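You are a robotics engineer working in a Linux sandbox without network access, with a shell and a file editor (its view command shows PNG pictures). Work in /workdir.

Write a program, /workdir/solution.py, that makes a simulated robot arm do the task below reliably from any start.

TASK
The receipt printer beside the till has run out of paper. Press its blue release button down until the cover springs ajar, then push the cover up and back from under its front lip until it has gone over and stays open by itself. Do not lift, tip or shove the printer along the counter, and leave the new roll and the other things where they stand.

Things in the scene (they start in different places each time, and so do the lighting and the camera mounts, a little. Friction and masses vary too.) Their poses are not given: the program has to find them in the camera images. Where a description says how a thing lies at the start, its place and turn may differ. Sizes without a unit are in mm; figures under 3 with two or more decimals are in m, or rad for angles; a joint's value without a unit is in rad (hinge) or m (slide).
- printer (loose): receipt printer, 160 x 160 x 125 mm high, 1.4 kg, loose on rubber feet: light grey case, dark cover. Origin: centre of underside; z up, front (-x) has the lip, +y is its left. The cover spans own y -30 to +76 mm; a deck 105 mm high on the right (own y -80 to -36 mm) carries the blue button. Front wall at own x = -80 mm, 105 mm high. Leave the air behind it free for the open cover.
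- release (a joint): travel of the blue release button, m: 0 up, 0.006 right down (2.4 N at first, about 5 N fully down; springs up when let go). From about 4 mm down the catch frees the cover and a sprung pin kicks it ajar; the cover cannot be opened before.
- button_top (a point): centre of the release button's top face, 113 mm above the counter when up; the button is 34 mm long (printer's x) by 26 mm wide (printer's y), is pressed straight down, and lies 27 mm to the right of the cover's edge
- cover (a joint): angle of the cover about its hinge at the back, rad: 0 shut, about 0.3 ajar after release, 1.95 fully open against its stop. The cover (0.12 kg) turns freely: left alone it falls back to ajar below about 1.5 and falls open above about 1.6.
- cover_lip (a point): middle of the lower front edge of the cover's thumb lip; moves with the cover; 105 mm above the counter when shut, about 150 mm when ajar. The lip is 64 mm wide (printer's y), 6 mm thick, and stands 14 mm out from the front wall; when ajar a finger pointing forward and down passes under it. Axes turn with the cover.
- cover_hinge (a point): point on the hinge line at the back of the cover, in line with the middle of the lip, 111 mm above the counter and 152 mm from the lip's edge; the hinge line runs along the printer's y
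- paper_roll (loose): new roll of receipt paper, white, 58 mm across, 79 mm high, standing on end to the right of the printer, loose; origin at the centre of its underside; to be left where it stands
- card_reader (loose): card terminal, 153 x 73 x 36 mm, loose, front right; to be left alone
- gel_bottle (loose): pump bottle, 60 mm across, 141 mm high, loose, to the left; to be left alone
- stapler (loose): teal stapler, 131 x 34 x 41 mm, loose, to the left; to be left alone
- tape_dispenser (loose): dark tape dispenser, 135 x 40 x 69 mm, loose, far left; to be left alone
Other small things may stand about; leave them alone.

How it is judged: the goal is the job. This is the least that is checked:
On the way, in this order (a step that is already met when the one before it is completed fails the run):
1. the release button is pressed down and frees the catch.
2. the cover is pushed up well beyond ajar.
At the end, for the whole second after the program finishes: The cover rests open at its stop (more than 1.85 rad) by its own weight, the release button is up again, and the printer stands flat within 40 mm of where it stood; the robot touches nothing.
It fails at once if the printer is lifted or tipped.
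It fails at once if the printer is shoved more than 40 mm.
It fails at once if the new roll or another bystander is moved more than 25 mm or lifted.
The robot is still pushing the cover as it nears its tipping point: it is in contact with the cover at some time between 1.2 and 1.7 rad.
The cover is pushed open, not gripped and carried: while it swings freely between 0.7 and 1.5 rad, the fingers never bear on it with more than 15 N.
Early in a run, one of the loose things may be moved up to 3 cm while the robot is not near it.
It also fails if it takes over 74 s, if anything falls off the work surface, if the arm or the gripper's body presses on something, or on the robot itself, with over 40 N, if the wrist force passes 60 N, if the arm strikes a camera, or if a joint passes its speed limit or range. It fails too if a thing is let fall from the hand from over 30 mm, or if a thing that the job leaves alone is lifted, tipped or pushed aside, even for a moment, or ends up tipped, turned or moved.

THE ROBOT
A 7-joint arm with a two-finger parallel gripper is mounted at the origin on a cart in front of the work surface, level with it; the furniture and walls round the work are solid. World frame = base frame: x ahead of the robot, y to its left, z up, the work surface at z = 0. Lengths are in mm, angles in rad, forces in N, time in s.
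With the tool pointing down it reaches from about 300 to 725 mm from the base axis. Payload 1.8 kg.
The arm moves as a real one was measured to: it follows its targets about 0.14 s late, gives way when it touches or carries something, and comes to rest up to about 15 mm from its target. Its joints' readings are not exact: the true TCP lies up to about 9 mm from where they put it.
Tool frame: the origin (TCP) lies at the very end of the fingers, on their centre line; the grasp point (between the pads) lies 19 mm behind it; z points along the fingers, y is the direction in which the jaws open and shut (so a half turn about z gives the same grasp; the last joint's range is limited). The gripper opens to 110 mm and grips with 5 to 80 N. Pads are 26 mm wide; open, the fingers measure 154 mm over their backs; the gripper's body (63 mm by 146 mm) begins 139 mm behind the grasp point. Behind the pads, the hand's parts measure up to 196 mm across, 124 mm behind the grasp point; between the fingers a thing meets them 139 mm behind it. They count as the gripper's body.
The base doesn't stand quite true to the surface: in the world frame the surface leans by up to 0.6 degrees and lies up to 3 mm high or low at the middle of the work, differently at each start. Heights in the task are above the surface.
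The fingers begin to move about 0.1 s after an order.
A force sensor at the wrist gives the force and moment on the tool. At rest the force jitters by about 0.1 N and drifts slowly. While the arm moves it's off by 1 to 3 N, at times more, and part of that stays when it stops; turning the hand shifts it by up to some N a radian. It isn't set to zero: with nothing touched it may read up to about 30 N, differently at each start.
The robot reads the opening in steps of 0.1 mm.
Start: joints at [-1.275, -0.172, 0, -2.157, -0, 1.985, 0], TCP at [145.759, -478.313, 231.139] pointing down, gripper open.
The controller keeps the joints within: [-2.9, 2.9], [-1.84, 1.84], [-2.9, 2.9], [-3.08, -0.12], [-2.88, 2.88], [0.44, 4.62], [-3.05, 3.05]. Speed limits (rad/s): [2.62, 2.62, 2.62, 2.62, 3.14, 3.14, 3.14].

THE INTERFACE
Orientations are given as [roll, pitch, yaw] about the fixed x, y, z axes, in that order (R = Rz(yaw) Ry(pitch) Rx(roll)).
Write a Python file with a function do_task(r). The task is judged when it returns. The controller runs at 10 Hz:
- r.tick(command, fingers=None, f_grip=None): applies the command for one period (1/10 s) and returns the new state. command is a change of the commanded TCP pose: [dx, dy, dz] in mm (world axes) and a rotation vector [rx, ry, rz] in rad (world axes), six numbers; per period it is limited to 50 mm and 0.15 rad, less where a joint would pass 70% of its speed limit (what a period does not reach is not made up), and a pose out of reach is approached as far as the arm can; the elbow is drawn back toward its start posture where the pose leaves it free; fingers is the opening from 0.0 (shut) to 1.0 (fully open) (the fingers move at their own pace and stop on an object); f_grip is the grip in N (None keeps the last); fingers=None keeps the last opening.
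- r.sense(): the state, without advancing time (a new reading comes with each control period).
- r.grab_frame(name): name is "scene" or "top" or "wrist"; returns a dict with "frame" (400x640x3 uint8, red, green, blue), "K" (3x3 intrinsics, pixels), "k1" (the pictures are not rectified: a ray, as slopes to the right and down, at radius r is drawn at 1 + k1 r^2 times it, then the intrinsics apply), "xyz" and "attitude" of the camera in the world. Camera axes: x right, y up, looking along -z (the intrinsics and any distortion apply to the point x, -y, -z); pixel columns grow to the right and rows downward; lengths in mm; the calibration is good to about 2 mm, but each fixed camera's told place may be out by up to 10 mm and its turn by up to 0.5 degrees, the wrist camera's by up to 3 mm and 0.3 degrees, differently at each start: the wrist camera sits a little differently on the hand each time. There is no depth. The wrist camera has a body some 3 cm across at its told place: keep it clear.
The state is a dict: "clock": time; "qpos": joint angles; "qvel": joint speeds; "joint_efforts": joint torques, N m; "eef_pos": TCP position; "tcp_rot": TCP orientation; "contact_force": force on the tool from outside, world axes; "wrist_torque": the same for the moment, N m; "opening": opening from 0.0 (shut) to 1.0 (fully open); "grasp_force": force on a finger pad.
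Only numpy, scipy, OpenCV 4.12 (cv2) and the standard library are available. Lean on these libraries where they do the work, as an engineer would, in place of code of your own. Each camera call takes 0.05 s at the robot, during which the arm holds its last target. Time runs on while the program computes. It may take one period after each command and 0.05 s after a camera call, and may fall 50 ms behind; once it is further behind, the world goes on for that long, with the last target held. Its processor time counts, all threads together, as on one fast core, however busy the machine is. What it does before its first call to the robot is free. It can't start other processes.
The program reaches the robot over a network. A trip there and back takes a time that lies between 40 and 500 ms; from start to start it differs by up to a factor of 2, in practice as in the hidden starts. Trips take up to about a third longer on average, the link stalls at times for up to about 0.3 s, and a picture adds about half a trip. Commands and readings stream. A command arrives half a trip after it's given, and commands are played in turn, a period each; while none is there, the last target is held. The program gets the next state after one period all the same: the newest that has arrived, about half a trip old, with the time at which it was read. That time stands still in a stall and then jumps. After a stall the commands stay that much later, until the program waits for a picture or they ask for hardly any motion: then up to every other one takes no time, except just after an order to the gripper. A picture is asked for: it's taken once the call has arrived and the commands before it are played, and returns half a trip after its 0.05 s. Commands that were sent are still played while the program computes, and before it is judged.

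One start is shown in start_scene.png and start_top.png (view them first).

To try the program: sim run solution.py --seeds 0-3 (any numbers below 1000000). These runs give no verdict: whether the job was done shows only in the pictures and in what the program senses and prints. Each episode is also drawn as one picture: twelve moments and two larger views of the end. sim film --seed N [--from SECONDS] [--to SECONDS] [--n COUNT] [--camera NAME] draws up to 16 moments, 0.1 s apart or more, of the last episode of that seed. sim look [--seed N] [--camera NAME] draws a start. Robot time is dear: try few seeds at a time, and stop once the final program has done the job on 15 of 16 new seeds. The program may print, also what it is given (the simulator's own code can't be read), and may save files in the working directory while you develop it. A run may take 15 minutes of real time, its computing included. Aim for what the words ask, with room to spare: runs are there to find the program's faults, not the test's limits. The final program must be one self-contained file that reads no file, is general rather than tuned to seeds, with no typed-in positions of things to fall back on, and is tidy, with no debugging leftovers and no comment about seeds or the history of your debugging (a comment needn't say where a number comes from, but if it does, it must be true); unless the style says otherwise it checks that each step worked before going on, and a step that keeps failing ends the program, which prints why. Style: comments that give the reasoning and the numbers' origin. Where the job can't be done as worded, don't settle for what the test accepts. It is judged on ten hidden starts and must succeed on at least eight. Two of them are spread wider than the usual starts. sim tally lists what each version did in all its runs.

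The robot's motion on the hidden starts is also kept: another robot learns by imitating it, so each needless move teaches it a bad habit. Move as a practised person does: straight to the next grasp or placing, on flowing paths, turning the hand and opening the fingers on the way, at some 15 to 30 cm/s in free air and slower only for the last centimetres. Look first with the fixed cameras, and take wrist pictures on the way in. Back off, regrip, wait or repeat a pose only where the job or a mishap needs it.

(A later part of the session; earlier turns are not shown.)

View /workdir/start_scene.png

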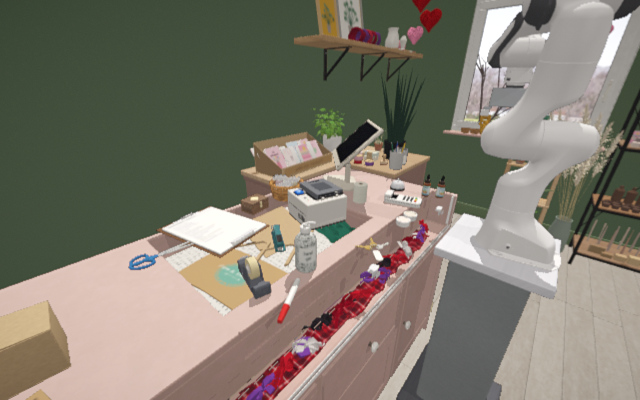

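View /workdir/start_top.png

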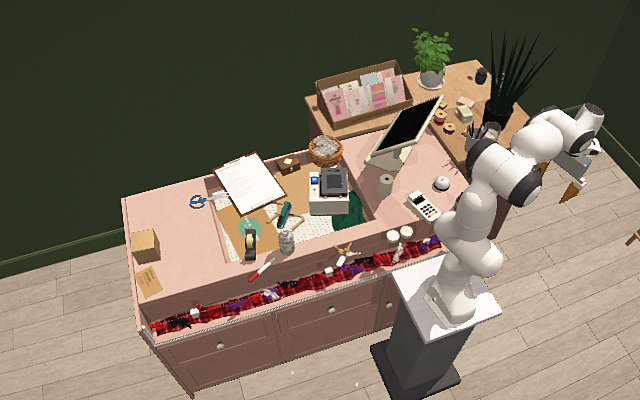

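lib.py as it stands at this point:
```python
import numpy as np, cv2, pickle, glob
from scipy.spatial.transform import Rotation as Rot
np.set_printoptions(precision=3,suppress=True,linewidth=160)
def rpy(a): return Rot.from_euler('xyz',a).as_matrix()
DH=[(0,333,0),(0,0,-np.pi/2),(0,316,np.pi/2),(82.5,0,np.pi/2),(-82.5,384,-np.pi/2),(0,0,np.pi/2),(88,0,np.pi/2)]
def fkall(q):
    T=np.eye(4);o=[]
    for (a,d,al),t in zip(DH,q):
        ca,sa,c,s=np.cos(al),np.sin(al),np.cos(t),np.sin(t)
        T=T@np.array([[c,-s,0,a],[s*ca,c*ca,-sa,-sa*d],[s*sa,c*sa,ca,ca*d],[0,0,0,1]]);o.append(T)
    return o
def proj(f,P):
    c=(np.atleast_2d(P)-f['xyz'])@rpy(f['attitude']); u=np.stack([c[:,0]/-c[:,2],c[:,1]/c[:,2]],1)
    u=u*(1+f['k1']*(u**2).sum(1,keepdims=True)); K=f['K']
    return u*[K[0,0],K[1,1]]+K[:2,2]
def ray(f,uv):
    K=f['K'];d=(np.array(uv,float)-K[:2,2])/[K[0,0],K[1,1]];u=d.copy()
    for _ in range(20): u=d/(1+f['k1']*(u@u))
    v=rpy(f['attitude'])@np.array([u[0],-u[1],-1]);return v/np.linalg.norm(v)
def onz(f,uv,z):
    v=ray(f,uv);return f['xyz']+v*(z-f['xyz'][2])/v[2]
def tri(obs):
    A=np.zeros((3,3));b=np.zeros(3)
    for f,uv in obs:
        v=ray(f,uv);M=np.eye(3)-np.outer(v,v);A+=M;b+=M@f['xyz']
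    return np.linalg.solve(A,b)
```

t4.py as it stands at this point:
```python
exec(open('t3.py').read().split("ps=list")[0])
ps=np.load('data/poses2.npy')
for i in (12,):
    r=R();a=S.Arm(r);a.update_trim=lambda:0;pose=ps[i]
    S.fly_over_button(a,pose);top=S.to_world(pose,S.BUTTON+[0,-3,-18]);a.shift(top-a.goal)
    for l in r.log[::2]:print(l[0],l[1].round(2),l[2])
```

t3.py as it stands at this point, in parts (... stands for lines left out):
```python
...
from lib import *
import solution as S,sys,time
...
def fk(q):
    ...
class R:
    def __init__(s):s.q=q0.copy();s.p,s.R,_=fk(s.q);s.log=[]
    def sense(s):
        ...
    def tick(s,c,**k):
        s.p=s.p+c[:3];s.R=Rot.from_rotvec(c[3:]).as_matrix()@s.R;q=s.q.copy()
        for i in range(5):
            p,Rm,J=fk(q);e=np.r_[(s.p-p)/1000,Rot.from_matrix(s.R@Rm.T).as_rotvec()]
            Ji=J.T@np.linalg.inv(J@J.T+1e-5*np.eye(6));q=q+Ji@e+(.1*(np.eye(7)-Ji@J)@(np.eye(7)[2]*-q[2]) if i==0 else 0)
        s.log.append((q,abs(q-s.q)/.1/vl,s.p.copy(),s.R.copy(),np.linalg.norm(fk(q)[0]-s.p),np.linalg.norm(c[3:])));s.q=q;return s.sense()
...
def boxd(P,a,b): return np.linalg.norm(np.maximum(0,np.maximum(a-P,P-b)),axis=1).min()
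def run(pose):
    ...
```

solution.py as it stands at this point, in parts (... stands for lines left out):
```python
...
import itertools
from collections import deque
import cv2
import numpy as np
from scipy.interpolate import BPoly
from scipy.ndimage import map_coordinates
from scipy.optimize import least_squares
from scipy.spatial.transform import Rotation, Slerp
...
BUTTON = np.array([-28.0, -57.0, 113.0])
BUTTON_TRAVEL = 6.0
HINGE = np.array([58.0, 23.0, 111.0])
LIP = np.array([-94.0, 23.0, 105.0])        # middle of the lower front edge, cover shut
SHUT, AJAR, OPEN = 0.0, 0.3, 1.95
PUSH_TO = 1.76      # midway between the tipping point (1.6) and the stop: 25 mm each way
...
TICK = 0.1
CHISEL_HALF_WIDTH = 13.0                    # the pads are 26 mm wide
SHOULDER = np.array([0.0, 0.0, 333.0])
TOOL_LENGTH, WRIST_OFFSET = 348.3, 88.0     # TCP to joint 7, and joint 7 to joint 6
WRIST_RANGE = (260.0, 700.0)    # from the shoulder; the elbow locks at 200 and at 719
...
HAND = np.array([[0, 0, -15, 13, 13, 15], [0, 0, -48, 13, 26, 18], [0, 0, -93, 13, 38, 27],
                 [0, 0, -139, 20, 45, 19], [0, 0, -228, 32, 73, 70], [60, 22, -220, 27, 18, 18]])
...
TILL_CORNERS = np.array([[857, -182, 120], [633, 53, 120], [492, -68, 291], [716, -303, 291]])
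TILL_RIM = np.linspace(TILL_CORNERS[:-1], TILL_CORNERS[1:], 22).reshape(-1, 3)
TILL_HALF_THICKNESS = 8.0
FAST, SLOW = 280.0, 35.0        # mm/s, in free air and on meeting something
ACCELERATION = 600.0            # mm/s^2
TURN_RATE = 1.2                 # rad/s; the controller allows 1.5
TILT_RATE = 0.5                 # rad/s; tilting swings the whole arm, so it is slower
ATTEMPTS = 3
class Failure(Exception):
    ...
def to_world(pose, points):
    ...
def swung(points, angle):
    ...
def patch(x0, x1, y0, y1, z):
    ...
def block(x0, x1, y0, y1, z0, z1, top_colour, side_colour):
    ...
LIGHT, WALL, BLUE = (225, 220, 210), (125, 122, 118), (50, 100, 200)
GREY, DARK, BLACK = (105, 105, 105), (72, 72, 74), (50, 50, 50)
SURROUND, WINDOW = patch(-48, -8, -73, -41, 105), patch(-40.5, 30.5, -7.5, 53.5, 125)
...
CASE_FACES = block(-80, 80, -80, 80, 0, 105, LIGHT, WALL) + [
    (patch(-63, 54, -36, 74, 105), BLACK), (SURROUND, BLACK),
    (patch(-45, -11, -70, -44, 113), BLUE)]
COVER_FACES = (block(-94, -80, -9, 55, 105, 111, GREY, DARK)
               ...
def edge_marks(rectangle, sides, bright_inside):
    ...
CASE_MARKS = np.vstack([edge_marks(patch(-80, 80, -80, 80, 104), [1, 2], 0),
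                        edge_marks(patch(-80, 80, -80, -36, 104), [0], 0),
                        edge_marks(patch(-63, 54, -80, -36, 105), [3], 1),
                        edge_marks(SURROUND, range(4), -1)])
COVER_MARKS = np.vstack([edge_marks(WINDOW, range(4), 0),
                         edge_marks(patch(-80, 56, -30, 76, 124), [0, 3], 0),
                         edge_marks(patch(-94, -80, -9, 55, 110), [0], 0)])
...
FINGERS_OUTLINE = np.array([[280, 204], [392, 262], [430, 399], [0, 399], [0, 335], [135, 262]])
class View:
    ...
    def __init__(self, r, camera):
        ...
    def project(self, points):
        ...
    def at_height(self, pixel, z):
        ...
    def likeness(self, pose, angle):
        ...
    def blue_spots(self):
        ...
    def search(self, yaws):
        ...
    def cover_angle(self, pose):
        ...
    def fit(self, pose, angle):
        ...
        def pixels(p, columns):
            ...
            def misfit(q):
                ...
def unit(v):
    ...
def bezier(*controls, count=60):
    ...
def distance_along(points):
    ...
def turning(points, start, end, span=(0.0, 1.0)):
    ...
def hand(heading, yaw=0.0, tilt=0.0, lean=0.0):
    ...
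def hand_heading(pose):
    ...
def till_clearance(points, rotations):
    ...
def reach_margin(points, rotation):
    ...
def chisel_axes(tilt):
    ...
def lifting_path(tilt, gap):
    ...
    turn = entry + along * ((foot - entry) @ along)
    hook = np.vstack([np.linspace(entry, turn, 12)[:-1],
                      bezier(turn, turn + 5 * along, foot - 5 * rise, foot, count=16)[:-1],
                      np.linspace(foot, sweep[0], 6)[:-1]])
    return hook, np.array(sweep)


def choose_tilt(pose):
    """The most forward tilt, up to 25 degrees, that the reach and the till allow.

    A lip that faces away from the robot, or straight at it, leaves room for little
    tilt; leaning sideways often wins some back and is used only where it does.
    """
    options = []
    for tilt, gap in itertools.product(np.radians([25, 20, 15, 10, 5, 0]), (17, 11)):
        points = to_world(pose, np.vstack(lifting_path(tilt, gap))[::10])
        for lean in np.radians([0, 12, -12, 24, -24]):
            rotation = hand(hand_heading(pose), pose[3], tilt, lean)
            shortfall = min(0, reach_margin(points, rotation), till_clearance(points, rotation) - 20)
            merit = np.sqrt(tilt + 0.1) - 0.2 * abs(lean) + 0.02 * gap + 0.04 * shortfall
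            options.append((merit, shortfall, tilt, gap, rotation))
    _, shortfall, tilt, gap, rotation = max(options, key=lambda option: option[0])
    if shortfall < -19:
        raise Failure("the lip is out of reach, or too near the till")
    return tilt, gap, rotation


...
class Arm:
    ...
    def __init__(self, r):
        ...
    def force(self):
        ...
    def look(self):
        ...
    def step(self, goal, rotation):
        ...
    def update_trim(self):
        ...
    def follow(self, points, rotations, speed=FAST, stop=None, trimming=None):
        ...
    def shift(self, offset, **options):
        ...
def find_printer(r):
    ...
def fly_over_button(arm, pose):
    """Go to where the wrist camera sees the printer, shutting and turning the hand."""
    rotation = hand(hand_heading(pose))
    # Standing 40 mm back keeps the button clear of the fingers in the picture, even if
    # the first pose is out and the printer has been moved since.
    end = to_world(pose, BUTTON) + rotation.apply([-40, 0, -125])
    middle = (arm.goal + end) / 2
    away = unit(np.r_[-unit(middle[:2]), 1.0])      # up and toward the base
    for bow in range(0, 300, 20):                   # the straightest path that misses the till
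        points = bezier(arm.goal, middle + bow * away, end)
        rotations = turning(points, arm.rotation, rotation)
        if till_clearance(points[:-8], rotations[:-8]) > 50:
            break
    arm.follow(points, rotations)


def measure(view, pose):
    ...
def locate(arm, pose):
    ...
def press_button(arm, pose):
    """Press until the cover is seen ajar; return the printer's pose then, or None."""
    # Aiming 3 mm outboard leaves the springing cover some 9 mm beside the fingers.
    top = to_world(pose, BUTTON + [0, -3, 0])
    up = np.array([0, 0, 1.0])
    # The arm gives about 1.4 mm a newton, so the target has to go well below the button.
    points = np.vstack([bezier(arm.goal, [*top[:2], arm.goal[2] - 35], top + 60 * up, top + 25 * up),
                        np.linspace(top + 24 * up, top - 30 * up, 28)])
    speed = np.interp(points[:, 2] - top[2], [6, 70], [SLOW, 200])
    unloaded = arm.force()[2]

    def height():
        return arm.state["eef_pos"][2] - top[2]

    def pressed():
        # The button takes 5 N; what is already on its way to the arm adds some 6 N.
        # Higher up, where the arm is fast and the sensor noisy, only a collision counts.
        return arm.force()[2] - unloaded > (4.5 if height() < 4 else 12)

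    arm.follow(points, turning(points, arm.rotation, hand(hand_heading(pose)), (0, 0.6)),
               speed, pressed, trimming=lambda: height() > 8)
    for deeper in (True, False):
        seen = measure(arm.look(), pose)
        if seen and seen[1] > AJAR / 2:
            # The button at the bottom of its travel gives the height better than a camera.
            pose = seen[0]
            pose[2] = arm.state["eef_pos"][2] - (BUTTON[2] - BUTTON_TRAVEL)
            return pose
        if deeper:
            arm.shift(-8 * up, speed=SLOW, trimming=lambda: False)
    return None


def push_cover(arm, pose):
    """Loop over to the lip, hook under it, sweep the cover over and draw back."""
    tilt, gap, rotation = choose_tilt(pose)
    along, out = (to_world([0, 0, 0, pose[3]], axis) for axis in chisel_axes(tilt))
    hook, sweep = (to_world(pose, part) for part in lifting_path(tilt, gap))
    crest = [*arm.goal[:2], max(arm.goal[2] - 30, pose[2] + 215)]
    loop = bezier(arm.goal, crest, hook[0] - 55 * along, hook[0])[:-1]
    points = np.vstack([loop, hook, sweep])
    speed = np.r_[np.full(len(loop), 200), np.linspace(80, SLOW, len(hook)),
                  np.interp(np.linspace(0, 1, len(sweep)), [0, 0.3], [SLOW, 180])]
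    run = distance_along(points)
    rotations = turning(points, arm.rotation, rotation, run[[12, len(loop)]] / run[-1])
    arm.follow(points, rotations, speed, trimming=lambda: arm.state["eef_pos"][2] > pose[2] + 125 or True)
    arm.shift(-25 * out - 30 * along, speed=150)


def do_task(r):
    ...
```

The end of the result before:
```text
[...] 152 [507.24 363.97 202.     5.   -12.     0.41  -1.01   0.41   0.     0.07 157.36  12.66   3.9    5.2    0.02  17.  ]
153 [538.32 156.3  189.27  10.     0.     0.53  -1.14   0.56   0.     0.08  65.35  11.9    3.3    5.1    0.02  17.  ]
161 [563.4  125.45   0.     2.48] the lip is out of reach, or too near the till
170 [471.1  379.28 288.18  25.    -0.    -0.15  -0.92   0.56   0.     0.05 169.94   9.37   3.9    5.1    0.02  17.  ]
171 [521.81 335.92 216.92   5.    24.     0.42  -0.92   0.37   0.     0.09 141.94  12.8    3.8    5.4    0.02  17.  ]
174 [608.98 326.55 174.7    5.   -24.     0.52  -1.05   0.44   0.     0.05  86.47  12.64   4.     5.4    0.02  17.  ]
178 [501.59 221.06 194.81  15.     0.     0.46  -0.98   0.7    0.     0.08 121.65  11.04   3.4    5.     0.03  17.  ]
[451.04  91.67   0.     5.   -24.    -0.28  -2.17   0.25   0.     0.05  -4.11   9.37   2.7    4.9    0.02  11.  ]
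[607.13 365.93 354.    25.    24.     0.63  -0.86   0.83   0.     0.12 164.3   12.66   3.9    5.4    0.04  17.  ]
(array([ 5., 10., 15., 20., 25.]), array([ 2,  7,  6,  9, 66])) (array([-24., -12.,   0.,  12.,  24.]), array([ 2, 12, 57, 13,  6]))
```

```bash
cd /workdir; cat > t4.py <<'E'
exec(open('t3.py').read().split("ps=list")[0])
ps=np.load('data/poses2.npy')+[19,-10,0,0]
for i in (41,74):
    r=R();a=S.Arm(r);a.update_trim=lambda:0;pose=ps[i]
    S.fly_over_button(a,pose);top=S.to_world(pose,S.BUTTON+[0,-3,-6]);a.shift(top-a.goal);S.push_cover(a,pose)
    for l in r.log[::4]:print(l[0],l[1].max().round(2),l[2],S.till_clearance(l[2][None],Rot.from_matrix(l[3][None])).round())
    print()
E
python3 t4.py
```

```text
[-1.272 -0.189  0.004 -2.175  0.001  1.986  0.007] 0.07 [ 147.897 -471.762  231.185] 451.0
[-1.234 -0.347  0.049 -2.33   0.018  1.983  0.083] 0.24 [ 168.737 -409.677  231.662] 394.0
[-1.143 -0.602  0.139 -2.531  0.084  1.932  0.236] 0.24 [ 203.771 -305.307  232.464] 302.0
[-1.006 -0.82   0.251 -2.653  0.19   1.843  0.435] 0.19 [ 238.818 -200.898  233.265] 223.0
[-0.838 -0.953  0.391 -2.687  0.322  1.761  0.683] 0.21 [273.865 -96.49  234.067] 170.0
[-0.686 -0.963  0.552 -2.634  0.452  1.731  0.958] 0.22 [308.912   7.919 234.869] 150.0
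[-0.596 -0.861  0.726 -2.504  0.538  1.758  1.233] 0.22 [343.96  112.328 235.67 ] 195.0
[-0.594 -0.676  0.927 -2.307  0.542  1.819  1.506] 0.22 [379.007 216.737 236.472] 261.0
[-0.742 -0.409  1.253 -2.048  0.409  1.888  1.811] 0.42 [414.054 321.146 237.274] 333.0
[-1.211 -0.441  1.752 -1.771  0.449  1.829  1.904] 0.3 [441.476 402.839 237.901] 391.0
[-1.219 -0.644  1.661 -1.733  0.653  1.755  1.792] 0.16 [445.908 412.451 227.221] 395.0
[-1.196 -0.82   1.629 -1.9    0.857  1.834  1.634] 0.17 [446.623 388.501 148.972] 351.0
[-1.201 -0.969  1.616 -1.96   1.016  1.823  1.532] 0.13 [447.007 375.655 107.   ] 324.0
[-1.22  -1.056  1.504 -1.865  1.059  1.658  1.528] 0.19 [452.446 385.106 151.682] 347.0
[-1.33  -1.231  1.438 -1.565  1.084  1.498  1.638] 0.27 [478.168 427.92  185.333] 388.0
[-1.457 -1.439  1.326 -1.265  1.159  1.374  1.744] 0.31 [500.58  461.692 182.728] 413.0
[-1.57  -1.623  1.178 -1.08   1.311  1.304  1.814] 0.18 [519.836 476.724 147.667] 420.0
[-1.574 -1.784  1.039 -1.182  1.489  1.248  1.767] 0.15 [521.15  464.273 120.8  ] 406.0
[-1.605 -1.909  0.909 -1.26   1.631  1.175  1.732] 0.14 [522.569 450.774 109.912] 392.0
[-1.672 -1.958  0.771 -1.269  1.734  1.088  1.719] 0.13 [523.051 446.186 124.73 ] 388.0
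[-1.741 -1.979  0.644 -1.277  1.813  1.006  1.699] 0.12 [523.798 439.078 147.596] 382.0
[-1.816 -1.976  0.52  -1.329  1.843  0.908  1.612] 0.12 [526.716 411.318 194.103] 362.0
[-1.899 -2.018  0.419 -1.476  1.832  0.821  1.448] 0.17 [532.864 352.823 233.755] 319.0
[-1.977 -2.106  0.361 -1.64   1.832  0.773  1.308] 0.09 [538.989 294.551 239.675] 268.0
[-2.01  -2.08   0.307 -1.59   1.877  0.741  1.347] 0.13 [537.501 308.7   247.537] 284.0

[-1.273 -0.189  0.002 -2.167  0.     1.978  0.003] 0.07 [ 146.195 -472.724  234.212] 453.0
[-1.243 -0.365  0.023 -2.261  0.009  1.896 -0.02 ] 0.26 [ 153.446 -414.961  264.7  ] 418.0
[-1.124 -0.622  0.052 -2.361  0.031  1.739 -0.213] 0.22 [ 178.827 -316.652  306.392] 362.0
[-0.93  -0.771  0.093 -2.394  0.065  1.626 -0.458] 0.2 [ 222.044 -225.505  329.652] 284.0
[-0.72  -0.776  0.152 -2.385  0.106  1.615 -0.68 ] 0.2 [ 278.391 -150.651  332.445] 209.0
[-0.523 -0.642  0.214 -2.337  0.129  1.704 -0.903] 0.18 [351.881 -85.05  316.039] 119.0
[-0.382 -0.388  0.269 -2.226  0.105  1.85  -1.077] 0.27 [440.549 -31.075 280.486] 34.0
[-0.301 -0.147  0.287 -2.09   0.045  1.949 -1.079] 0.15 [512.519   0.331 243.863] 14.0
[-0.242 -0.097  0.247 -2.081  0.026  1.987 -1.053] 0.05 [525.035   7.005 227.221] 11.0
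[-0.176  0.019  0.226 -2.156 -0.005  2.175 -0.994] 0.18 [538.534  26.801 148.972] 2.0
[-0.121  0.097  0.192 -2.176 -0.024  2.271 -0.962] 0.04 [545.774  37.42  107.   ] -2.0
[-0.091  0.013  0.155 -2.158 -0.002  2.17  -0.982] 0.15 [536.991  34.101 151.187] 9.0
[-0.079 -0.319  0.092 -2.441  0.062  2.245 -1.065] 0.4 [479.734  13.208 192.952] 26.0
[-0.062 -0.581  0.03  -2.785  0.108  2.463 -1.139] 0.2 [428.855  -2.105 167.772] 57.0
[-0.046 -0.517  0.032 -2.837  0.119  2.585 -1.138] 0.08 [429.559   2.13  134.435] 44.0
[-0.03  -0.444  0.032 -2.861  0.128  2.683 -1.135] 0.07 [431.877   6.144 108.177] 45.0
[-0.019 -0.438  0.048 -2.838  0.123  2.667 -1.103] 0.04 [437.776  16.361 113.976] 44.0
[-0.014 -0.466  0.049 -2.817  0.113  2.619 -1.087] 0.04 [439.588  19.499 128.262] 43.0
[-0.006 -0.502  0.056 -2.772  0.102  2.538 -1.058] 0.08 [443.934  27.028 153.144] 48.0
[ 0.016 -0.517  0.094 -2.649  0.092  2.404 -0.985] 0.16 [459.763  54.444 200.896] 76.0
[ 0.052 -0.431  0.16  -2.479  0.075  2.324 -0.866] 0.16 [489.716 106.324 237.462] 113.0
[ 0.093 -0.307  0.207 -2.351  0.035  2.319 -0.75 ] 0.08 [518.541 156.251 242.906] 146.0
[ 0.124 -0.341  0.16  -2.353  0.028  2.286 -0.762] 0.09 [512.784 146.279 255.063] 144.0
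```

```bash
cd /workdir; python3 - <<'E'
s=open('solution.py').read()
s=s.replace('''def choose_tilt(pose):''','''def pressing_hand(pose):
    """Upright and already turned for the lip, unless the fingers would graze the till."""
    bottom = to_world(pose, [BUTTON - [0, 0, BUTTON_TRAVEL]])
    options = [hand(hand_heading(pose) + turn) for turn in (0, 0.4, -0.4, 0.8, -0.8, 1.2, -1.2)]
    return max(options, key=lambda rotation: min(till_clearance(bottom, rotation), 12))


def choose_tilt(pose):''')
s=s.replace('''    rotation = hand(hand_heading(pose))
    # Standing''','''    rotation = pressing_hand(pose)
    # Standing''')
s=s.replace('''    middle = (arm.goal + end) / 2
''','''    while till_clearance(end[None], rotation) < 40:
        end[2] += 10
    middle = (arm.goal + end) / 2
''')
s=s.replace("if till_clearance(points[:-8], rotations[:-8]) > 50:","if till_clearance(points, rotations) > 35:")
s=s.replace("turning(points, arm.rotation, hand(hand_heading(pose)), (0, 0.6))","turning(points, arm.rotation, pressing_hand(pose), (0, 0.6))")
s=s.replace(", trimming=lambda: arm.state[\"eef_pos\"][2] > pose[2] + 125 or True","")
open('solution.py','w').write(s)
t=open('t3.py').read()
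t=t.replace("(.1*(np.eye","(.3*(np.eye")
open('t3.py','w').write(t)
E
cat > mkdev.py <<'E'
# builds dev.py = solution.py plus a logging proxy
import sys
s=open('solution.py').read()
for a,b in zip(sys.argv[1::2],sys.argv[2::2]):
    assert a in s,a; s=s.replace(a,b)
s+='''

import pickle,time,traceback
_task=do_task
LOG=dict(ticks=[],pics=[],calls=[])
def _wrap(n):
    f=globals()[n]
    def g(*a,**k):
        o=f(*a,**k);LOG['calls'].append((n,len(LOG['ticks']),np.copy(a[0]) if n=='choose_tilt' else None,pickle.loads(pickle.dumps(o))));return o
    globals()[n]=g
for _n in ('find_printer','locate','press_button','choose_tilt','measure','push_cover'): _wrap(_n)
_step=Arm.step
def _s(self,g,rot):
    _step(self,g,rot);LOG['ticks'].append((g.copy(),self.trim.copy(),rot.as_rotvec(),self.state))
Arm.step=_s
class _R:
    def __init__(s,r):s.r=r;s.tick=r.tick;s.sense=r.sense
    def grab_frame(s,n):
        f=s.r.grab_frame(n);LOG['pics'].append(dict(f,n=n,i=len(LOG['ticks']),s=s.r.sense()));return f
def do_task(r):
    try:_task(_R(r))
    except Exception: traceback.print_exc()
    for n,i,a,o in LOG['calls']:
        if n=='choose_tilt':print(n,i,np.degrees(o[0]).round(),o[1],'lean',np.degrees(np.arcsin(to_world([0,0,0,-a[3]],o[2].apply([0,0,1]))[1])).round())
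        elif n!='measure':print(n,i,np.round(np.hstack(o),2) if o is not None and not isinstance(o,bool) else o)
    fn='/workdir/data/r_%d.pkl'%(time.time_ns()//1000%10**10);pickle.dump(LOG,open(fn,'wb'));print(fn)
'''
open('dev.py','w').write(s)
E
OMP_NUM_THREADS=1 python3 t3.py | awk '{print}' | tail -45; python3 mkdev.py; sim run dev.py --seeds 8
```

```text
x y yaw tilt lean jmargin q4max speed ikerr turn till cover Tfly Tpush cpu
0 [529.75 319.49 192.    10.   -24.     0.45  -1.01   0.32   0.     0.07 134.06  11.83   3.8    5.4    0.03  17.  ]
3 [519.28 262.02 222.    10.     0.     0.44  -0.92   0.7    0.     0.1  121.14  11.9    3.5    5.1    0.02  17.  ]
5 [472.42 283.15 264.    25.     0.     0.4   -0.99   0.63   0.     0.12 142.43   9.37   3.5    5.1    0.02  17.  ]
24 [536.13 208.79 174.    15.     0.     0.51  -0.91   0.66   0.     0.06  88.94  11.04   3.5    5.     0.02  17.  ]
27 [472.48 301.97 198.    15.     0.     0.4   -0.89   0.73   0.     0.07 162.11  11.04   3.7    5.     0.02  17.  ]
42 [465.76 146.39  90.    15.   -12.     0.33  -1.99   0.29   0.     0.05  17.11  11.03   3.2    5.1    0.03  17.  ]
46 [575.08 176.6   96.    15.     0.     0.63  -1.51   0.33   0.     0.05  15.46  11.56   3.5    4.9    0.02  11.  ]
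51 [517.28 142.05 126.     5.    12.     0.57  -1.68   0.25   0.     0.05   8.53  11.62   3.3    5.1    0.02  11.  ]
56 [551.46 179.91 204.    10.     0.     0.52  -0.92   0.68   0.     0.09  77.84  11.9    3.4    5.1    0.02  17.  ]
65 [501.78 297.59 210.    10.    12.     0.42  -0.9    0.65   0.     0.08 143.42  11.95   3.7    5.1    0.04  17.  ]
71 [498.71 301.74 198.    10.     0.     0.42  -0.98   0.59   0.     0.07 147.47  11.9    3.7    5.1    0.04  17.  ]
72 [530.1  155.38 150.    20.    12.     0.55  -0.88   0.56   0.     0.05   7.72  10.74   3.4    5.     0.05  11.  ]
74 [507.81  91.67  60.    10.   -12.     0.22  -1.85   0.34   0.     0.12   3.01   8.64   3.6    5.2    0.04  17.  ]
77 [474.81 213.39 204.    20.     0.     0.43  -0.9    0.72   0.     0.09 135.73  10.1    3.4    5.     0.03  17.  ]
81 [581.86 200.47 180.    10.   -24.     0.55  -1.04   0.29   0.     0.06  68.25  11.83   3.6    5.4    0.04  17.  ]
83 [533.35 137.89  84.     5.   -12.     0.47  -1.74   0.4    0.     0.05  17.6   12.66   3.3    5.2    0.04  17.  ]
89 [562.34 176.67 144.    15.    12.     0.58  -0.87   0.55   0.     0.05  17.24  11.61   3.5    5.     0.03  11.  ]
92 [543.13 311.55 195.61   5.   -12.     0.46  -1.     0.41   0.     0.07 125.72  12.66   3.8    5.2    0.04  17.  ]
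97 [461.13 294.48 232.87  20.    12.     0.38  -0.92   0.6    0.     0.11 159.42  10.22   3.5    5.1    0.04  17.  ]
99 [606.74 298.81 234.05   5.    24.     0.5   -0.94   0.33   0.     0.1   81.44  12.8    3.7    5.4    0.04  17.  ]
126 [446.89 312.28 221.06  15.     0.     0.36  -0.96   0.75   0.     0.1  173.86  11.04   3.6    5.     0.03  17.  ]
129 [451.23 343.98  24.    25.    -0.     0.19  -2.17   0.3    0.     0.09 153.96   9.37   3.3    5.1    0.03  17.  ]
132 [590.98 165.5   44.82  25.    -0.     0.4   -1.83   0.37   0.     0.11  17.41   9.37   3.2    5.1    0.04  17.  ]
133 [489.02 269.98 199.37  15.   -12.     0.42  -0.95   0.61   0.     0.08 143.93  11.03   3.6    5.1    0.03  17.  ]
135 [510.19 337.26 225.43   5.     0.     0.41  -0.93   0.58   0.     0.1  146.35  12.7    3.7    5.2    0.04  17.  ]
136 [603.04 207.13 198.84   0.     0.     0.55  -1.01   0.4    0.     0.08  58.61  13.56   3.6    5.2    0.03  17.  ]
140 [441.69 205.86  28.29  10.    24.     0.27  -2.13   0.27   0.     0.11 110.3   11.99   2.9    5.4    0.02  17.  ]
148 [589.62 335.58 240.32   5.    24.     0.48  -1.     0.33   0.     0.1   99.56  12.8    3.8    5.4    0.04  17.  ]
152 [507.24 363.97 202.     5.   -12.     0.41  -1.     0.42   0.     0.07 157.36  12.66   3.9    5.2    0.02  17.  ]
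153 [538.32 156.3  189.27  10.     0.     0.53  -1.14   0.56   0.     0.08  65.35  11.9    3.3    5.1    0.02  17.  ]
161 [563.4  125.45   0.     2.48] the lip is out of reach, or too near the till
171 [521.81 335.92 216.92   5.    24.     0.42  -0.92   0.36   0.     0.09 141.94  12.8    3.8    5.4    0.02  17.  ]
174 [608.98 326.55 174.7    5.   -24.     0.52  -1.05   0.44   0.     0.05  86.47  12.64   4.     5.4    0.03  17.  ]
178 [501.59 221.06 194.81  15.     0.     0.46  -0.98   0.7    0.     0.08 121.65  11.04   3.4    5.     0.02  17.  ]
[451.04  91.67   0.     5.   -24.     0.21  -2.17   0.25   0.     0.05   3.01   8.64   2.7    4.9    0.02  11.  ]
[607.13 365.93 354.    25.    24.     0.63  -0.87   0.73   0.     0.12 164.3   12.66   3.9    5.4    0.05  17.  ]
(array([ 5., 10., 15., 20., 25.]), array([ 2,  7,  6,  9, 66])) (array([-24., -12.,   0.,  12.,  24.]), array([ 2, 12, 57, 13,  6]))
seed 8: ran (13.54 s, 0.05 s of it while the program computed)
  peaks (forces smoothed over 0.04 s; joint_speed as a share of its limit): {'wrist_N': 14.25, 'joint_speed': 0.29}
  printed:
    1.7999999999999998
    find_printer 0 [514.88 256.97   0.     1.26]
    locate 34 [521.41 265.58   1.83   1.29   0.  ]
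    press_button 55 [519.79 265.03   3.55   1.29]
    choose_tilt 55 25.0 17 lean -0.0
    push_cover 106 None
    /workdir/data/r_1388904832.pkl
seed 8 drawn, picture: /workdir/pics/film_5_8.png
1 run
```

View /workdir/pics/film_5_8.png

```bash
cd /workdir; cat > show.py <<'E'
from lib import *
import sys
L=pickle.load(open(sys.argv[1],'rb'));a=int(sys.argv[2]) if len(sys.argv)>2 else 0
pose=[c[2] for c in L['calls'] if c[0]=='choose_tilt'][-1];R=rpy([0,0,pose[3]]);loc=lambda p:(p-pose[:3])@R
f0=[p for p in L['pics'] if p['n']=='wrist'][0]['s']['contact_force']
G=np.array([t[0] for t in L['ticks']])
for i,(g,tr,rv,s) in enumerate(L['ticks']):
    if i<a:continue
    H=G[max(0,i-12):i+1];D=np.linspace(H[:-1],H[1:],20,axis=1).reshape(-1,3);e=s['eef_pos']-D;e=e[np.linalg.norm(e,axis=1).argmin()]
    print(i,'%.2f'%s['clock'],loc(g).round(),loc(s['eef_pos']).round(1),'err',(e@R).round(1),'trim',(tr@R).round(1),'F',((s['contact_force']-f0)@R).round(1),s['qpos'][:4].round(2))
E
python3 show.py data/r_1388904832.pkl 25; sim film --seed 8 --from 5.4 --to 13.4 --n 16 --camera wrist
```

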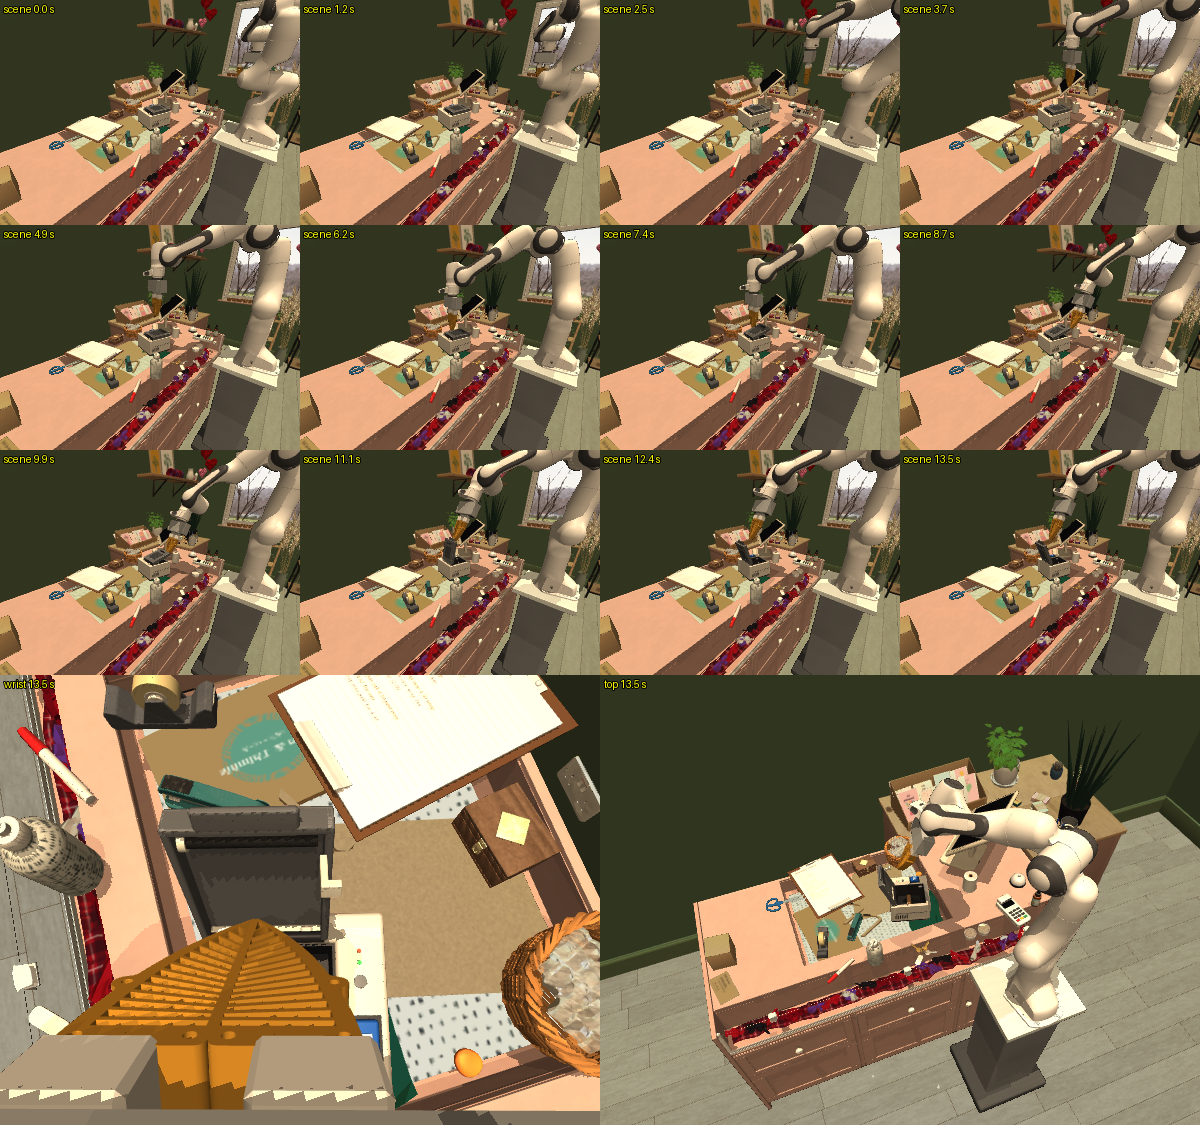

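```text
25 2.91 [-225.   -8.  238.] [-351.    40.8  239.6] err [ 2.8 11.1  1.1] trim [-1.1 -1.4  2.2] F [-1.7  2.  -0.1] [-0.41 -0.56  0.24 -2.47]
26 3.00 [-199.  -16.  237.] [-326.9   33.3  240.3] err [ 3.5 10.3  1.8] trim [-1.2 -2.3  1.7] F [-2.4  0.9 -0.3] [-0.37 -0.53  0.25 -2.44]
27 3.12 [-173.  -24.  237.] [-294.8   22.8  240.8] err [3.  9.3 2.4] trim [-1.4 -2.7  1.2] F [-3.3 -0.3  1.4] [-0.31 -0.47  0.26 -2.4 ]
28 3.20 [-147.  -32.  236.] [-271.8   15.2  240.7] err [2.6 8.5 2.6] trim [-1.7 -3.5  0.7] F [ 1.7  0.1 -0.2] [-0.28 -0.43  0.27 -2.36]
29 3.28 [-122.  -39.  236.] [-249.     7.8  240.4] err [2.  7.9 2.4] trim [-1.9 -4.5  0.5] F [ 1.2  1.4 -1.7] [-0.25 -0.38  0.28 -2.32]
30 3.41 [-103.  -45.  235.] [-216.8   -3.3  239.2] err [2.5 6.2 1.7] trim [-2.1 -5.6  0.3] F [-0.7 -0.4  1.4] [-0.2  -0.31  0.29 -2.25]
31 3.52 [-90. -49. 235.] [-189.5  -12.5  237.9] err [2.3 5.3 0.8] trim [-2.5 -6.2  0.4] F [-0.7  1.  -1.1] [-0.17 -0.24  0.31 -2.2 ]
32 3.61 [-85. -51. 235.] [-166.4  -20.1  236.8] err [2.1 4.7 0.2] trim [-2.9 -6.7  0.5] F [-0.1  1.2  1.9] [-0.14 -0.19  0.32 -2.14]
33 3.71 [-79. -53. 234.] [-141.5  -28.8  235.8] err [ 1.3  3.9 -0.4] trim [-3.1 -6.9  0.6] F [-1.1 -1.   1.6] [-0.11 -0.13  0.33 -2.08]
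34 4.27 [-76. -53. 233.] [-80.1 -56.2 229.6] err [-3.1 -3.4 -3.7] trim [-3.  -7.1  0.7] F [0.1 0.1 0. ] [-0.03  0.06  0.33 -1.89]
35 4.36 [-69. -54. 228.] [-80.5 -56.7 230.2] err [-3.  -4.  -3.3] trim [-2.1 -6.1  1.8] F [-0.1  0.2  0.2] [-0.03  0.06  0.33 -1.89]
36 4.47 [-58. -56. 218.] [-80.7 -57.1 230.7] err [-2.9 -4.4 -3.1] trim [-1.5 -5.2  2.5] F [-0.4  0.3  0.6] [-0.03  0.06  0.33 -1.89]
37 4.57 [-44. -58. 204.] [-80.2 -56.9 230.6] err [-2.7 -4.2 -2.9] trim [-1.1 -4.4  2.9] F [-0.8 -0.1  0.8] [-0.02  0.06  0.32 -1.89]
38 4.65 [-34. -60. 187.] [-77.6 -56.1 229.5] err [-2.5 -2.9 -2.4] trim [-0.9 -4.   3.1] F [-0.8  0.2  1.1] [-0.01  0.06  0.32 -1.88]
39 4.75 [-29. -61. 169.] [-70.7 -54.6 225.6] err [-1.6 -0.4 -2. ] trim [-0.7 -4.   3.2] F [-0.5 -0.   0.4] [ 0.01  0.08  0.31 -1.88]
40 4.87 [-27. -61. 154.] [-56.8 -54.5 215. ] err [-1.3  2.  -1. ] trim [-0.7 -4.5  3.4] F [ 0.7 -0.2  3.4] [ 0.04  0.11  0.31 -1.87]
41 4.92 [-27. -62. 143.] [-50.1 -54.8 208.2] err [-0.9  2.8 -1.1] trim [-0.5 -5.3  3.4] F [1.3 0.9 1.8] [ 0.05  0.12  0.31 -1.86]
42 5.07 [-27. -62. 134.] [-33.9 -56.3 181.2] err [-1.6  4.3 -0.3] trim [-0.5 -5.9  3.5] F [ 0.5  1.8 -0.4] [ 0.08  0.18  0.3  -1.86]
43 5.17 [-27. -62. 127.] [-28.2 -58.3 162.9] err [-0.3  3.  -0. ] trim [-0.1 -6.6  3.5] F [-0.3  0.2 -0.4] [ 0.1   0.22  0.29 -1.86]
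44 5.28 [-27. -62. 122.] [-26.  -61.4 146.9] err [ 0.9  0.1 -0.2] trim [-0.2 -6.8  3.4] F [ 1.7  1.2 -1.1] [ 0.11  0.25  0.27 -1.86]
45 5.37 [-27. -62. 118.] [-25.7 -64.  137.3] err [ 1.1 -2.4  0. ] trim [-0.6 -6.3  3.5] F [-0.7  0.5 -0.6] [ 0.12  0.26  0.26 -1.86]
46 5.45 [-27. -62. 114.] [-25.6 -65.8 131.3] err [ 1.1 -4.2  0.2] trim [-0.9 -5.4  3.5] F [-0.  -0.1 -0.1] [ 0.13  0.27  0.25 -1.86]
47 5.57 [-27. -62. 111.] [-25.6 -67.  125.6] err [ 1.2 -5.5  0.1] trim [-1.  -4.4  3.4] F [0.1 0.4 0.4] [ 0.14  0.28  0.24 -1.86]
48 5.67 [-27. -62. 107.] [-25.8 -67.  121.7] err [ 1.  -5.5 -0.1] trim [-1.1 -3.4  3.4] F [-0.7  0.7 -0.1] [ 0.15  0.28  0.23 -1.87]
49 5.74 [-27. -62. 104.] [-26.  -66.7 119.7] err [ 0.8 -5.2  0.1] trim [-1.1 -2.8  3.4] F [-0.2  0.7  0.6] [ 0.15  0.28  0.22 -1.87]
50 5.87 [-27. -62. 100.] [-26.5 -65.8 116. ] err [ 0.2 -4.2 -0. ] trim [-1.1 -2.4  3.4] F [0.1 0.4 0.7] [ 0.16  0.28  0.21 -1.88]
51 5.97 [-27. -62.  97.] [-26.7 -65.3 113.1] err [-0.  -3.8 -0. ] trim [-1.1 -2.4  3.4] F [-0.5  0.1  3. ] [ 0.17  0.28  0.2  -1.89]
52 6.04 [-27. -62.  93.] [-26.8 -65.3 112.1] err [-0.  -3.8 -0. ] trim [-1.1 -2.4  3.4] F [-0.6  1.   3.6] [ 0.18  0.28  0.2  -1.89]
53 6.15 [-27. -62.  90.] [-26.8 -65.3 110.9] err [-0.  -3.8 -0. ] trim [-1.1 -2.4  3.4] F [-0.3  0.5  4.1] [ 0.18  0.28  0.19 -1.9 ]
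54 6.28 [-27. -62.  86.] [-26.8 -65.4 109. ] err [-0.1 -3.8  0.1] trim [-1.1 -2.4  3.4] F [-0.1  1.   4.7] [ 0.19  0.28  0.18 -1.9 ]
55 6.73 [-27. -61.  91.] [-26.7 -65.5 107. ] err [ 0. -4. -0.] trim [-1.1 -2.4  3.4] F [-1.5  3.5 14.4] [ 0.21  0.28  0.16 -1.91]
56 6.83 [-27. -61.  98.] [-26.7 -65.5 107. ] err [ 0. -4. -0.] trim [-1.1 -1.5  3.4] F [-1.2  3.3 14.5] [ 0.22  0.28  0.16 -1.91]
57 6.94 [-29. -60. 113.] [-26.7 -65.6 107.2] err [ 0.  -4.  -0.1] trim [-1.1 -0.9  3.4] F [-1.2  3.5 12.7] [ 0.22  0.28  0.16 -1.91]
58 7.03 [-33. -57. 132.] [-26.6 -65.6 107.4] err [ 0.1 -4.1  0. ] trim [-1.5  0.5  3.3] F [-0.9  3.5  9.7] [ 0.22  0.28  0.16 -1.91]
59 7.14 [-40. -52. 149.] [-26.7 -65.6 108.1] err [ 0.  -4.1 -0.1] trim [-1.8  1.6  3.2] F [0.3 2.  4.8] [ 0.22  0.28  0.15 -1.91]
60 7.23 [-50. -44. 165.] [-26.9 -65.4 111.1] err [ 1.5 -5.1  0.5] trim [-2.   2.3  3.1] F [1.  1.1 1.6] [ 0.23  0.28  0.15 -1.91]
61 7.33 [-61. -36. 175.] [-29.3 -64.3 120.1] err [ 0.7 -5.1  1.2] trim [-2.2  2.8  3.1] F [ 0.5 -1.  -2.1] [ 0.23  0.26  0.15 -1.91]
62 7.42 [-71. -28. 180.] [-34.5 -61.7 132.9] err [-1.6 -4.6  1.2] trim [-2.1  3.4  2.8] F [ 0.1  1.1 -0.8] [ 0.23  0.23  0.14 -1.91]
63 7.54 [-80. -21. 183.] [-39.9 -57.9 152.8] err [ 0.2 -6.1  3.4] trim [-1.4  3.9  2.6] F [ 1.4 -1.3  2.4] [ 0.23  0.18  0.13 -1.93]
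64 7.62 [-89. -14. 185.] [-44.3 -52.8 164.3] err [ 2.4 -6.   5.3] trim [-1.6  5.1  1.8] F [ 0.9 -0.1  0.4] [ 0.23  0.14  0.11 -1.95]
65 7.74 [-98.  -7. 185.] [-55.9 -41.6 178.1] err [ 2.7 -3.7  6.2] trim [-2.4  5.9  0.6] F [ 1.2 -0.3  2.4] [ 0.22  0.06  0.09 -2.03]
66 7.82 [-107.    1.  182.] [-64.1 -35.3 182.8] err [ 1.4 -2.8  5.9] trim [-3.2  6.1 -0.5] F [1.  0.1 3.3] [ 0.21  0.01  0.07 -2.08]
67 7.94 [-116.   10.  177.] [-78.3 -24.8 185.2] err [-0.5 -1.8  2.7] trim [-3.3  6.  -1.2] F [-1.4  0.3  0.3] [ 0.2  -0.06  0.04 -2.18]
68 8.03 [-123.   18.  168.] [-88.4 -16.7 183.7] err [-1.2 -1.2 -0.8] trim [-2.6  5.9 -0.9] F [0.6 0.8 0.9] [ 0.2  -0.11  0.02 -2.24]
69 8.14 [-124.   22.  157.] [-99.9  -7.1 179.5] err [-0.6 -1.7 -4.6] trim [-1.9  5.9  0.2] F [-0.4  1.7  1.1] [ 0.2  -0.16 -0.01 -2.32]
70 8.22 [-121.   23.  147.] [-108.6    0.2  174.8] err [ 0.7 -3.3 -6.1] trim [-1.9  6.4  1.6] F [-2.   1.2  1.6] [ 0.2  -0.19 -0.04 -2.38]
71 8.31 [-117.   23.  140.] [-117.1    7.4  168.5] err [ 1.  -5.1 -5.5] trim [-2.5  7.3  2.8] F [-0.6 -0.4  1.8] [ 0.2  -0.22 -0.06 -2.44]
72 8.43 [-114.   23.  133.] [-126.5   16.8  156.8] err [-2.9 -4.7 -1.5] trim [-3.   8.4  3.2] F [-0.6  0.8  0.3] [ 0.2  -0.25 -0.09 -2.51]
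73 8.53 [-111.   23.  127.] [-129.1   21.8  147.9] err [-7.4 -0.9 -2.4] trim [-1.8  9.1  2.7] F [-0.9  1.7 -0.1] [ 0.2  -0.26 -0.09 -2.54]
74 8.62 [-108.   23.  120.] [-128.1   26.   140.9] err [-8.4  3.  -4.1] trim [0.4 8.5 3. ] F [-0.1  0.7  1.2] [ 0.2  -0.26 -0.09 -2.56]
75 8.72 [-105.   23.  114.] [-124.9   28.9  137.2] err [-7.3  5.9 -3.3] trim [2.1 7.1 3.9] F [-0.1 -0.3  0.3] [ 0.21 -0.26 -0.09 -2.57]
76 8.84 [-103.   23.  109.] [-119.2   31.4  133.4] err [-4.1  8.4 -1.7] trim [2.9 5.4 4.6] F [-0.2  0.1 -0.3] [ 0.23 -0.25 -0.09 -2.58]
77 8.93 [-99.  23. 107.] [-114.8   32.1  129.7] err [-1.9  9.1 -0.8] trim [2.4 3.7 4.7] F [-0.2 -0.  -0.4] [ 0.24 -0.24 -0.09 -2.59]
78 9.03 [-95.  23. 110.] [-110.4   32.   124.6] err [-0.2  9.  -0.2] trim [1.5 2.5 4.4] F [ 0.1 -0.6  0.6] [ 0.25 -0.23 -0.09 -2.59]
79 9.14 [-93.  23. 114.] [-107.1   31.9  117.7] err [-0.2  8.9  0.1] trim [0.8 1.7 4. ] F [-0.8 -0.3  1.1] [ 0.26 -0.21 -0.09 -2.59]
80 9.21 [-92.  23. 118.] [-105.8   32.1  113.7] err [-0.5  9.1 -0.4] trim [0.9 0.8 3.8] F [-0.2  0.8 -0.6] [ 0.26 -0.2  -0.08 -2.59]
81 9.32 [-91.  23. 121.] [-103.7   32.   110.1] err [-0.3  9.  -0.1] trim [ 1.5 -0.   4. ] F [0.  0.3 0.2] [ 0.27 -0.19 -0.08 -2.58]
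82 9.43 [-90.  23. 125.] [-101.3   29.8  111.8] err [2.3 6.8 1.3] trim [ 2.  -1.   4.1] F [-0.   0.5 -0.7] [ 0.27 -0.18 -0.08 -2.57]
83 9.53 [-89.  23. 129.] [-99.2  26.6 115.1] err [5.3 3.6 2.4] trim [ 1.5 -1.   3.8] F [0.5 1.7 0.4] [ 0.27 -0.18 -0.08 -2.57]
84 9.64 [-88.  23. 134.] [-96.7  23.3 119.2] err [-4.9  0.3  1.1] trim [0.2 0.2 3.2] F [-0.6  0.5  0.5] [ 0.27 -0.18 -0.08 -2.56]
85 9.72 [-86.  23. 140.] [-94.7  22.  122. ] err [-3.7 -1.   1. ] trim [1.9 0.3 3. ] F [-0.5  0.6  1.3] [ 0.27 -0.18 -0.08 -2.55]
86 9.83 [-83.  23. 148.] [-92.3  20.8 125.3] err [-2.2 -2.2  0.4] trim [2.8 0.5 3. ] F [ 0.1 -0.3  0.6] [ 0.27 -0.18 -0.08 -2.54]
87 9.93 [-79.  23. 157.] [-90.8  20.5 127.5] err [-1.2 -2.5  0.3] trim [3.2 0.7 3.2] F [-2.2  0.6  0.8] [ 0.27 -0.18 -0.08 -2.54]
88 10.04 [-74.  23. 168.] [-90.2  20.5 129.7] err [-1.2 -2.5  0.4] trim [3.1 1.  3.4] F [-2.5  0.6 -0.5] [ 0.27 -0.18 -0.08 -2.53]
89 10.11 [-66.  23. 180.] [-89.   20.4 132.3] err [-0.8 -2.6  0.1] trim [3.  1.1 3.4] F [-2.7  1.3  0. ] [ 0.27 -0.19 -0.08 -2.52]
90 10.23 [-55.  23. 194.] [-84.4  19.9 141.3] err [ 0.9 -3.1 -0.1] trim [2.5 1.5 3.4] F [-2.4 -0.2  0.2] [ 0.27 -0.19 -0.07 -2.51]
91 10.32 [-42.  23. 207.] [-79.1  19.6 151. ] err [ 2.1 -3.4 -1.1] trim [2.1 2.1 3.3] F [-1.3 -0.3 -0.4] [ 0.27 -0.2  -0.06 -2.49]
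92 10.41 [-28.  23. 218.] [-73.   19.6 161.6] err [ 2.9 -3.4 -1.5] trim [1.7 2.7 3.6] F [-0.3  0.5  0.3] [ 0.27 -0.21 -0.06 -2.48]
93 10.50 [-13.  23. 227.] [-64.6  19.8 174.6] err [ 3.2 -3.2 -2.4] trim [1.3 3.1 4. ] F [-0.8  1.3 -1.1] [ 0.27 -0.22 -0.05 -2.45]
94 10.60 [  4.  23. 234.] [-53.   20.5 189.5] err [ 3.6 -2.5 -2.7] trim [0.9 3.5 4.5] F [ 0.4 -0.6  0.8] [ 0.28 -0.23 -0.03 -2.43]
95 10.73 [ 21.  23. 238.] [-35.1  21.9 207.9] err [ 2.2 -1.1 -3.4] trim [0.3 3.6 5. ] F [-0.6  0.1  1. ] [ 0.29 -0.23 -0.02 -2.39]
96 10.83 [ 39.  23. 240.] [-20.9  24.  220.6] err [ 1.   1.  -1.5] trim [0.1 3.6 5.5] F [-1.1  1.2  0.7] [ 0.3  -0.23 -0.   -2.36]
97 10.90 [ 54.  23. 240.] [-11.3  26.  228.4] err [-0.3  3.   0.6] trim [0.3 3.  5.4] F [-1.1  1.1 -0.3] [ 0.31 -0.23  0.01 -2.34]
98 11.01 [ 62.  23. 240.] [  4.9  28.8 239. ] err [-0.8  5.8  4.7] trim [0.7 2.2 4.8] F [-0.   0.   0.4] [ 0.33 -0.23  0.02 -2.31]
99 11.02 [ 66.  23. 239.] [  6.1  29.  239.7] err [-1.4  6.   4.9] trim [0.9 0.8 3.3] F [0.1 0.2 0.4] [ 0.33 -0.23  0.02 -2.31]
100 11.23 [ 64.  23. 240.] [ 40.   33.  247.9] err [ 0.2 10.   7.5] trim [ 1.3 -0.2  2.2] F [-0.   1.3  1.8] [ 0.36 -0.18  0.05 -2.24]
101 11.32 [ 58.  23. 243.] [ 51.4  33.7 246.5] err [-0.1 10.7  6. ] trim [ 0.9 -2.1  1. ] F [0.8 0.3 1.1] [ 0.37 -0.15  0.05 -2.22]
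102 11.40 [ 48.  23. 248.] [ 57.5  33.  244.1] err [ 0.2 10.   0.9] trim [ 0.7 -3.7  0.5] F [0.5 0.1 0.5] [ 0.37 -0.13  0.06 -2.2 ]
103 11.53 [ 38.  23. 252.] [ 61.9  30.3 240. ] err [0.1 7.3 0.3] trim [ 0.7 -6.3  0.4] F [ 0.2 -0.8  0.3] [ 0.38 -0.11  0.06 -2.19]
104 11.60 [ 32.  23. 255.] [ 62.4  28.8 238.4] err [-0.2  5.8 -1.2] trim [ 0.7 -5.9  1.6] F [0.7 0.2 0.7] [ 0.38 -0.1   0.06 -2.18]
105 11.73 [ 30.  23. 256.] [ 59.4  24.7 238.2] err [-0.3  1.7 -1.7] trim [ 0.7 -5.3  2.9] F [0.4 0.6 1.2] [ 0.38 -0.1   0.05 -2.18]
picture: /workdir/pics/part_0_8.png
```

View /workdir/pics/part_0_8.png

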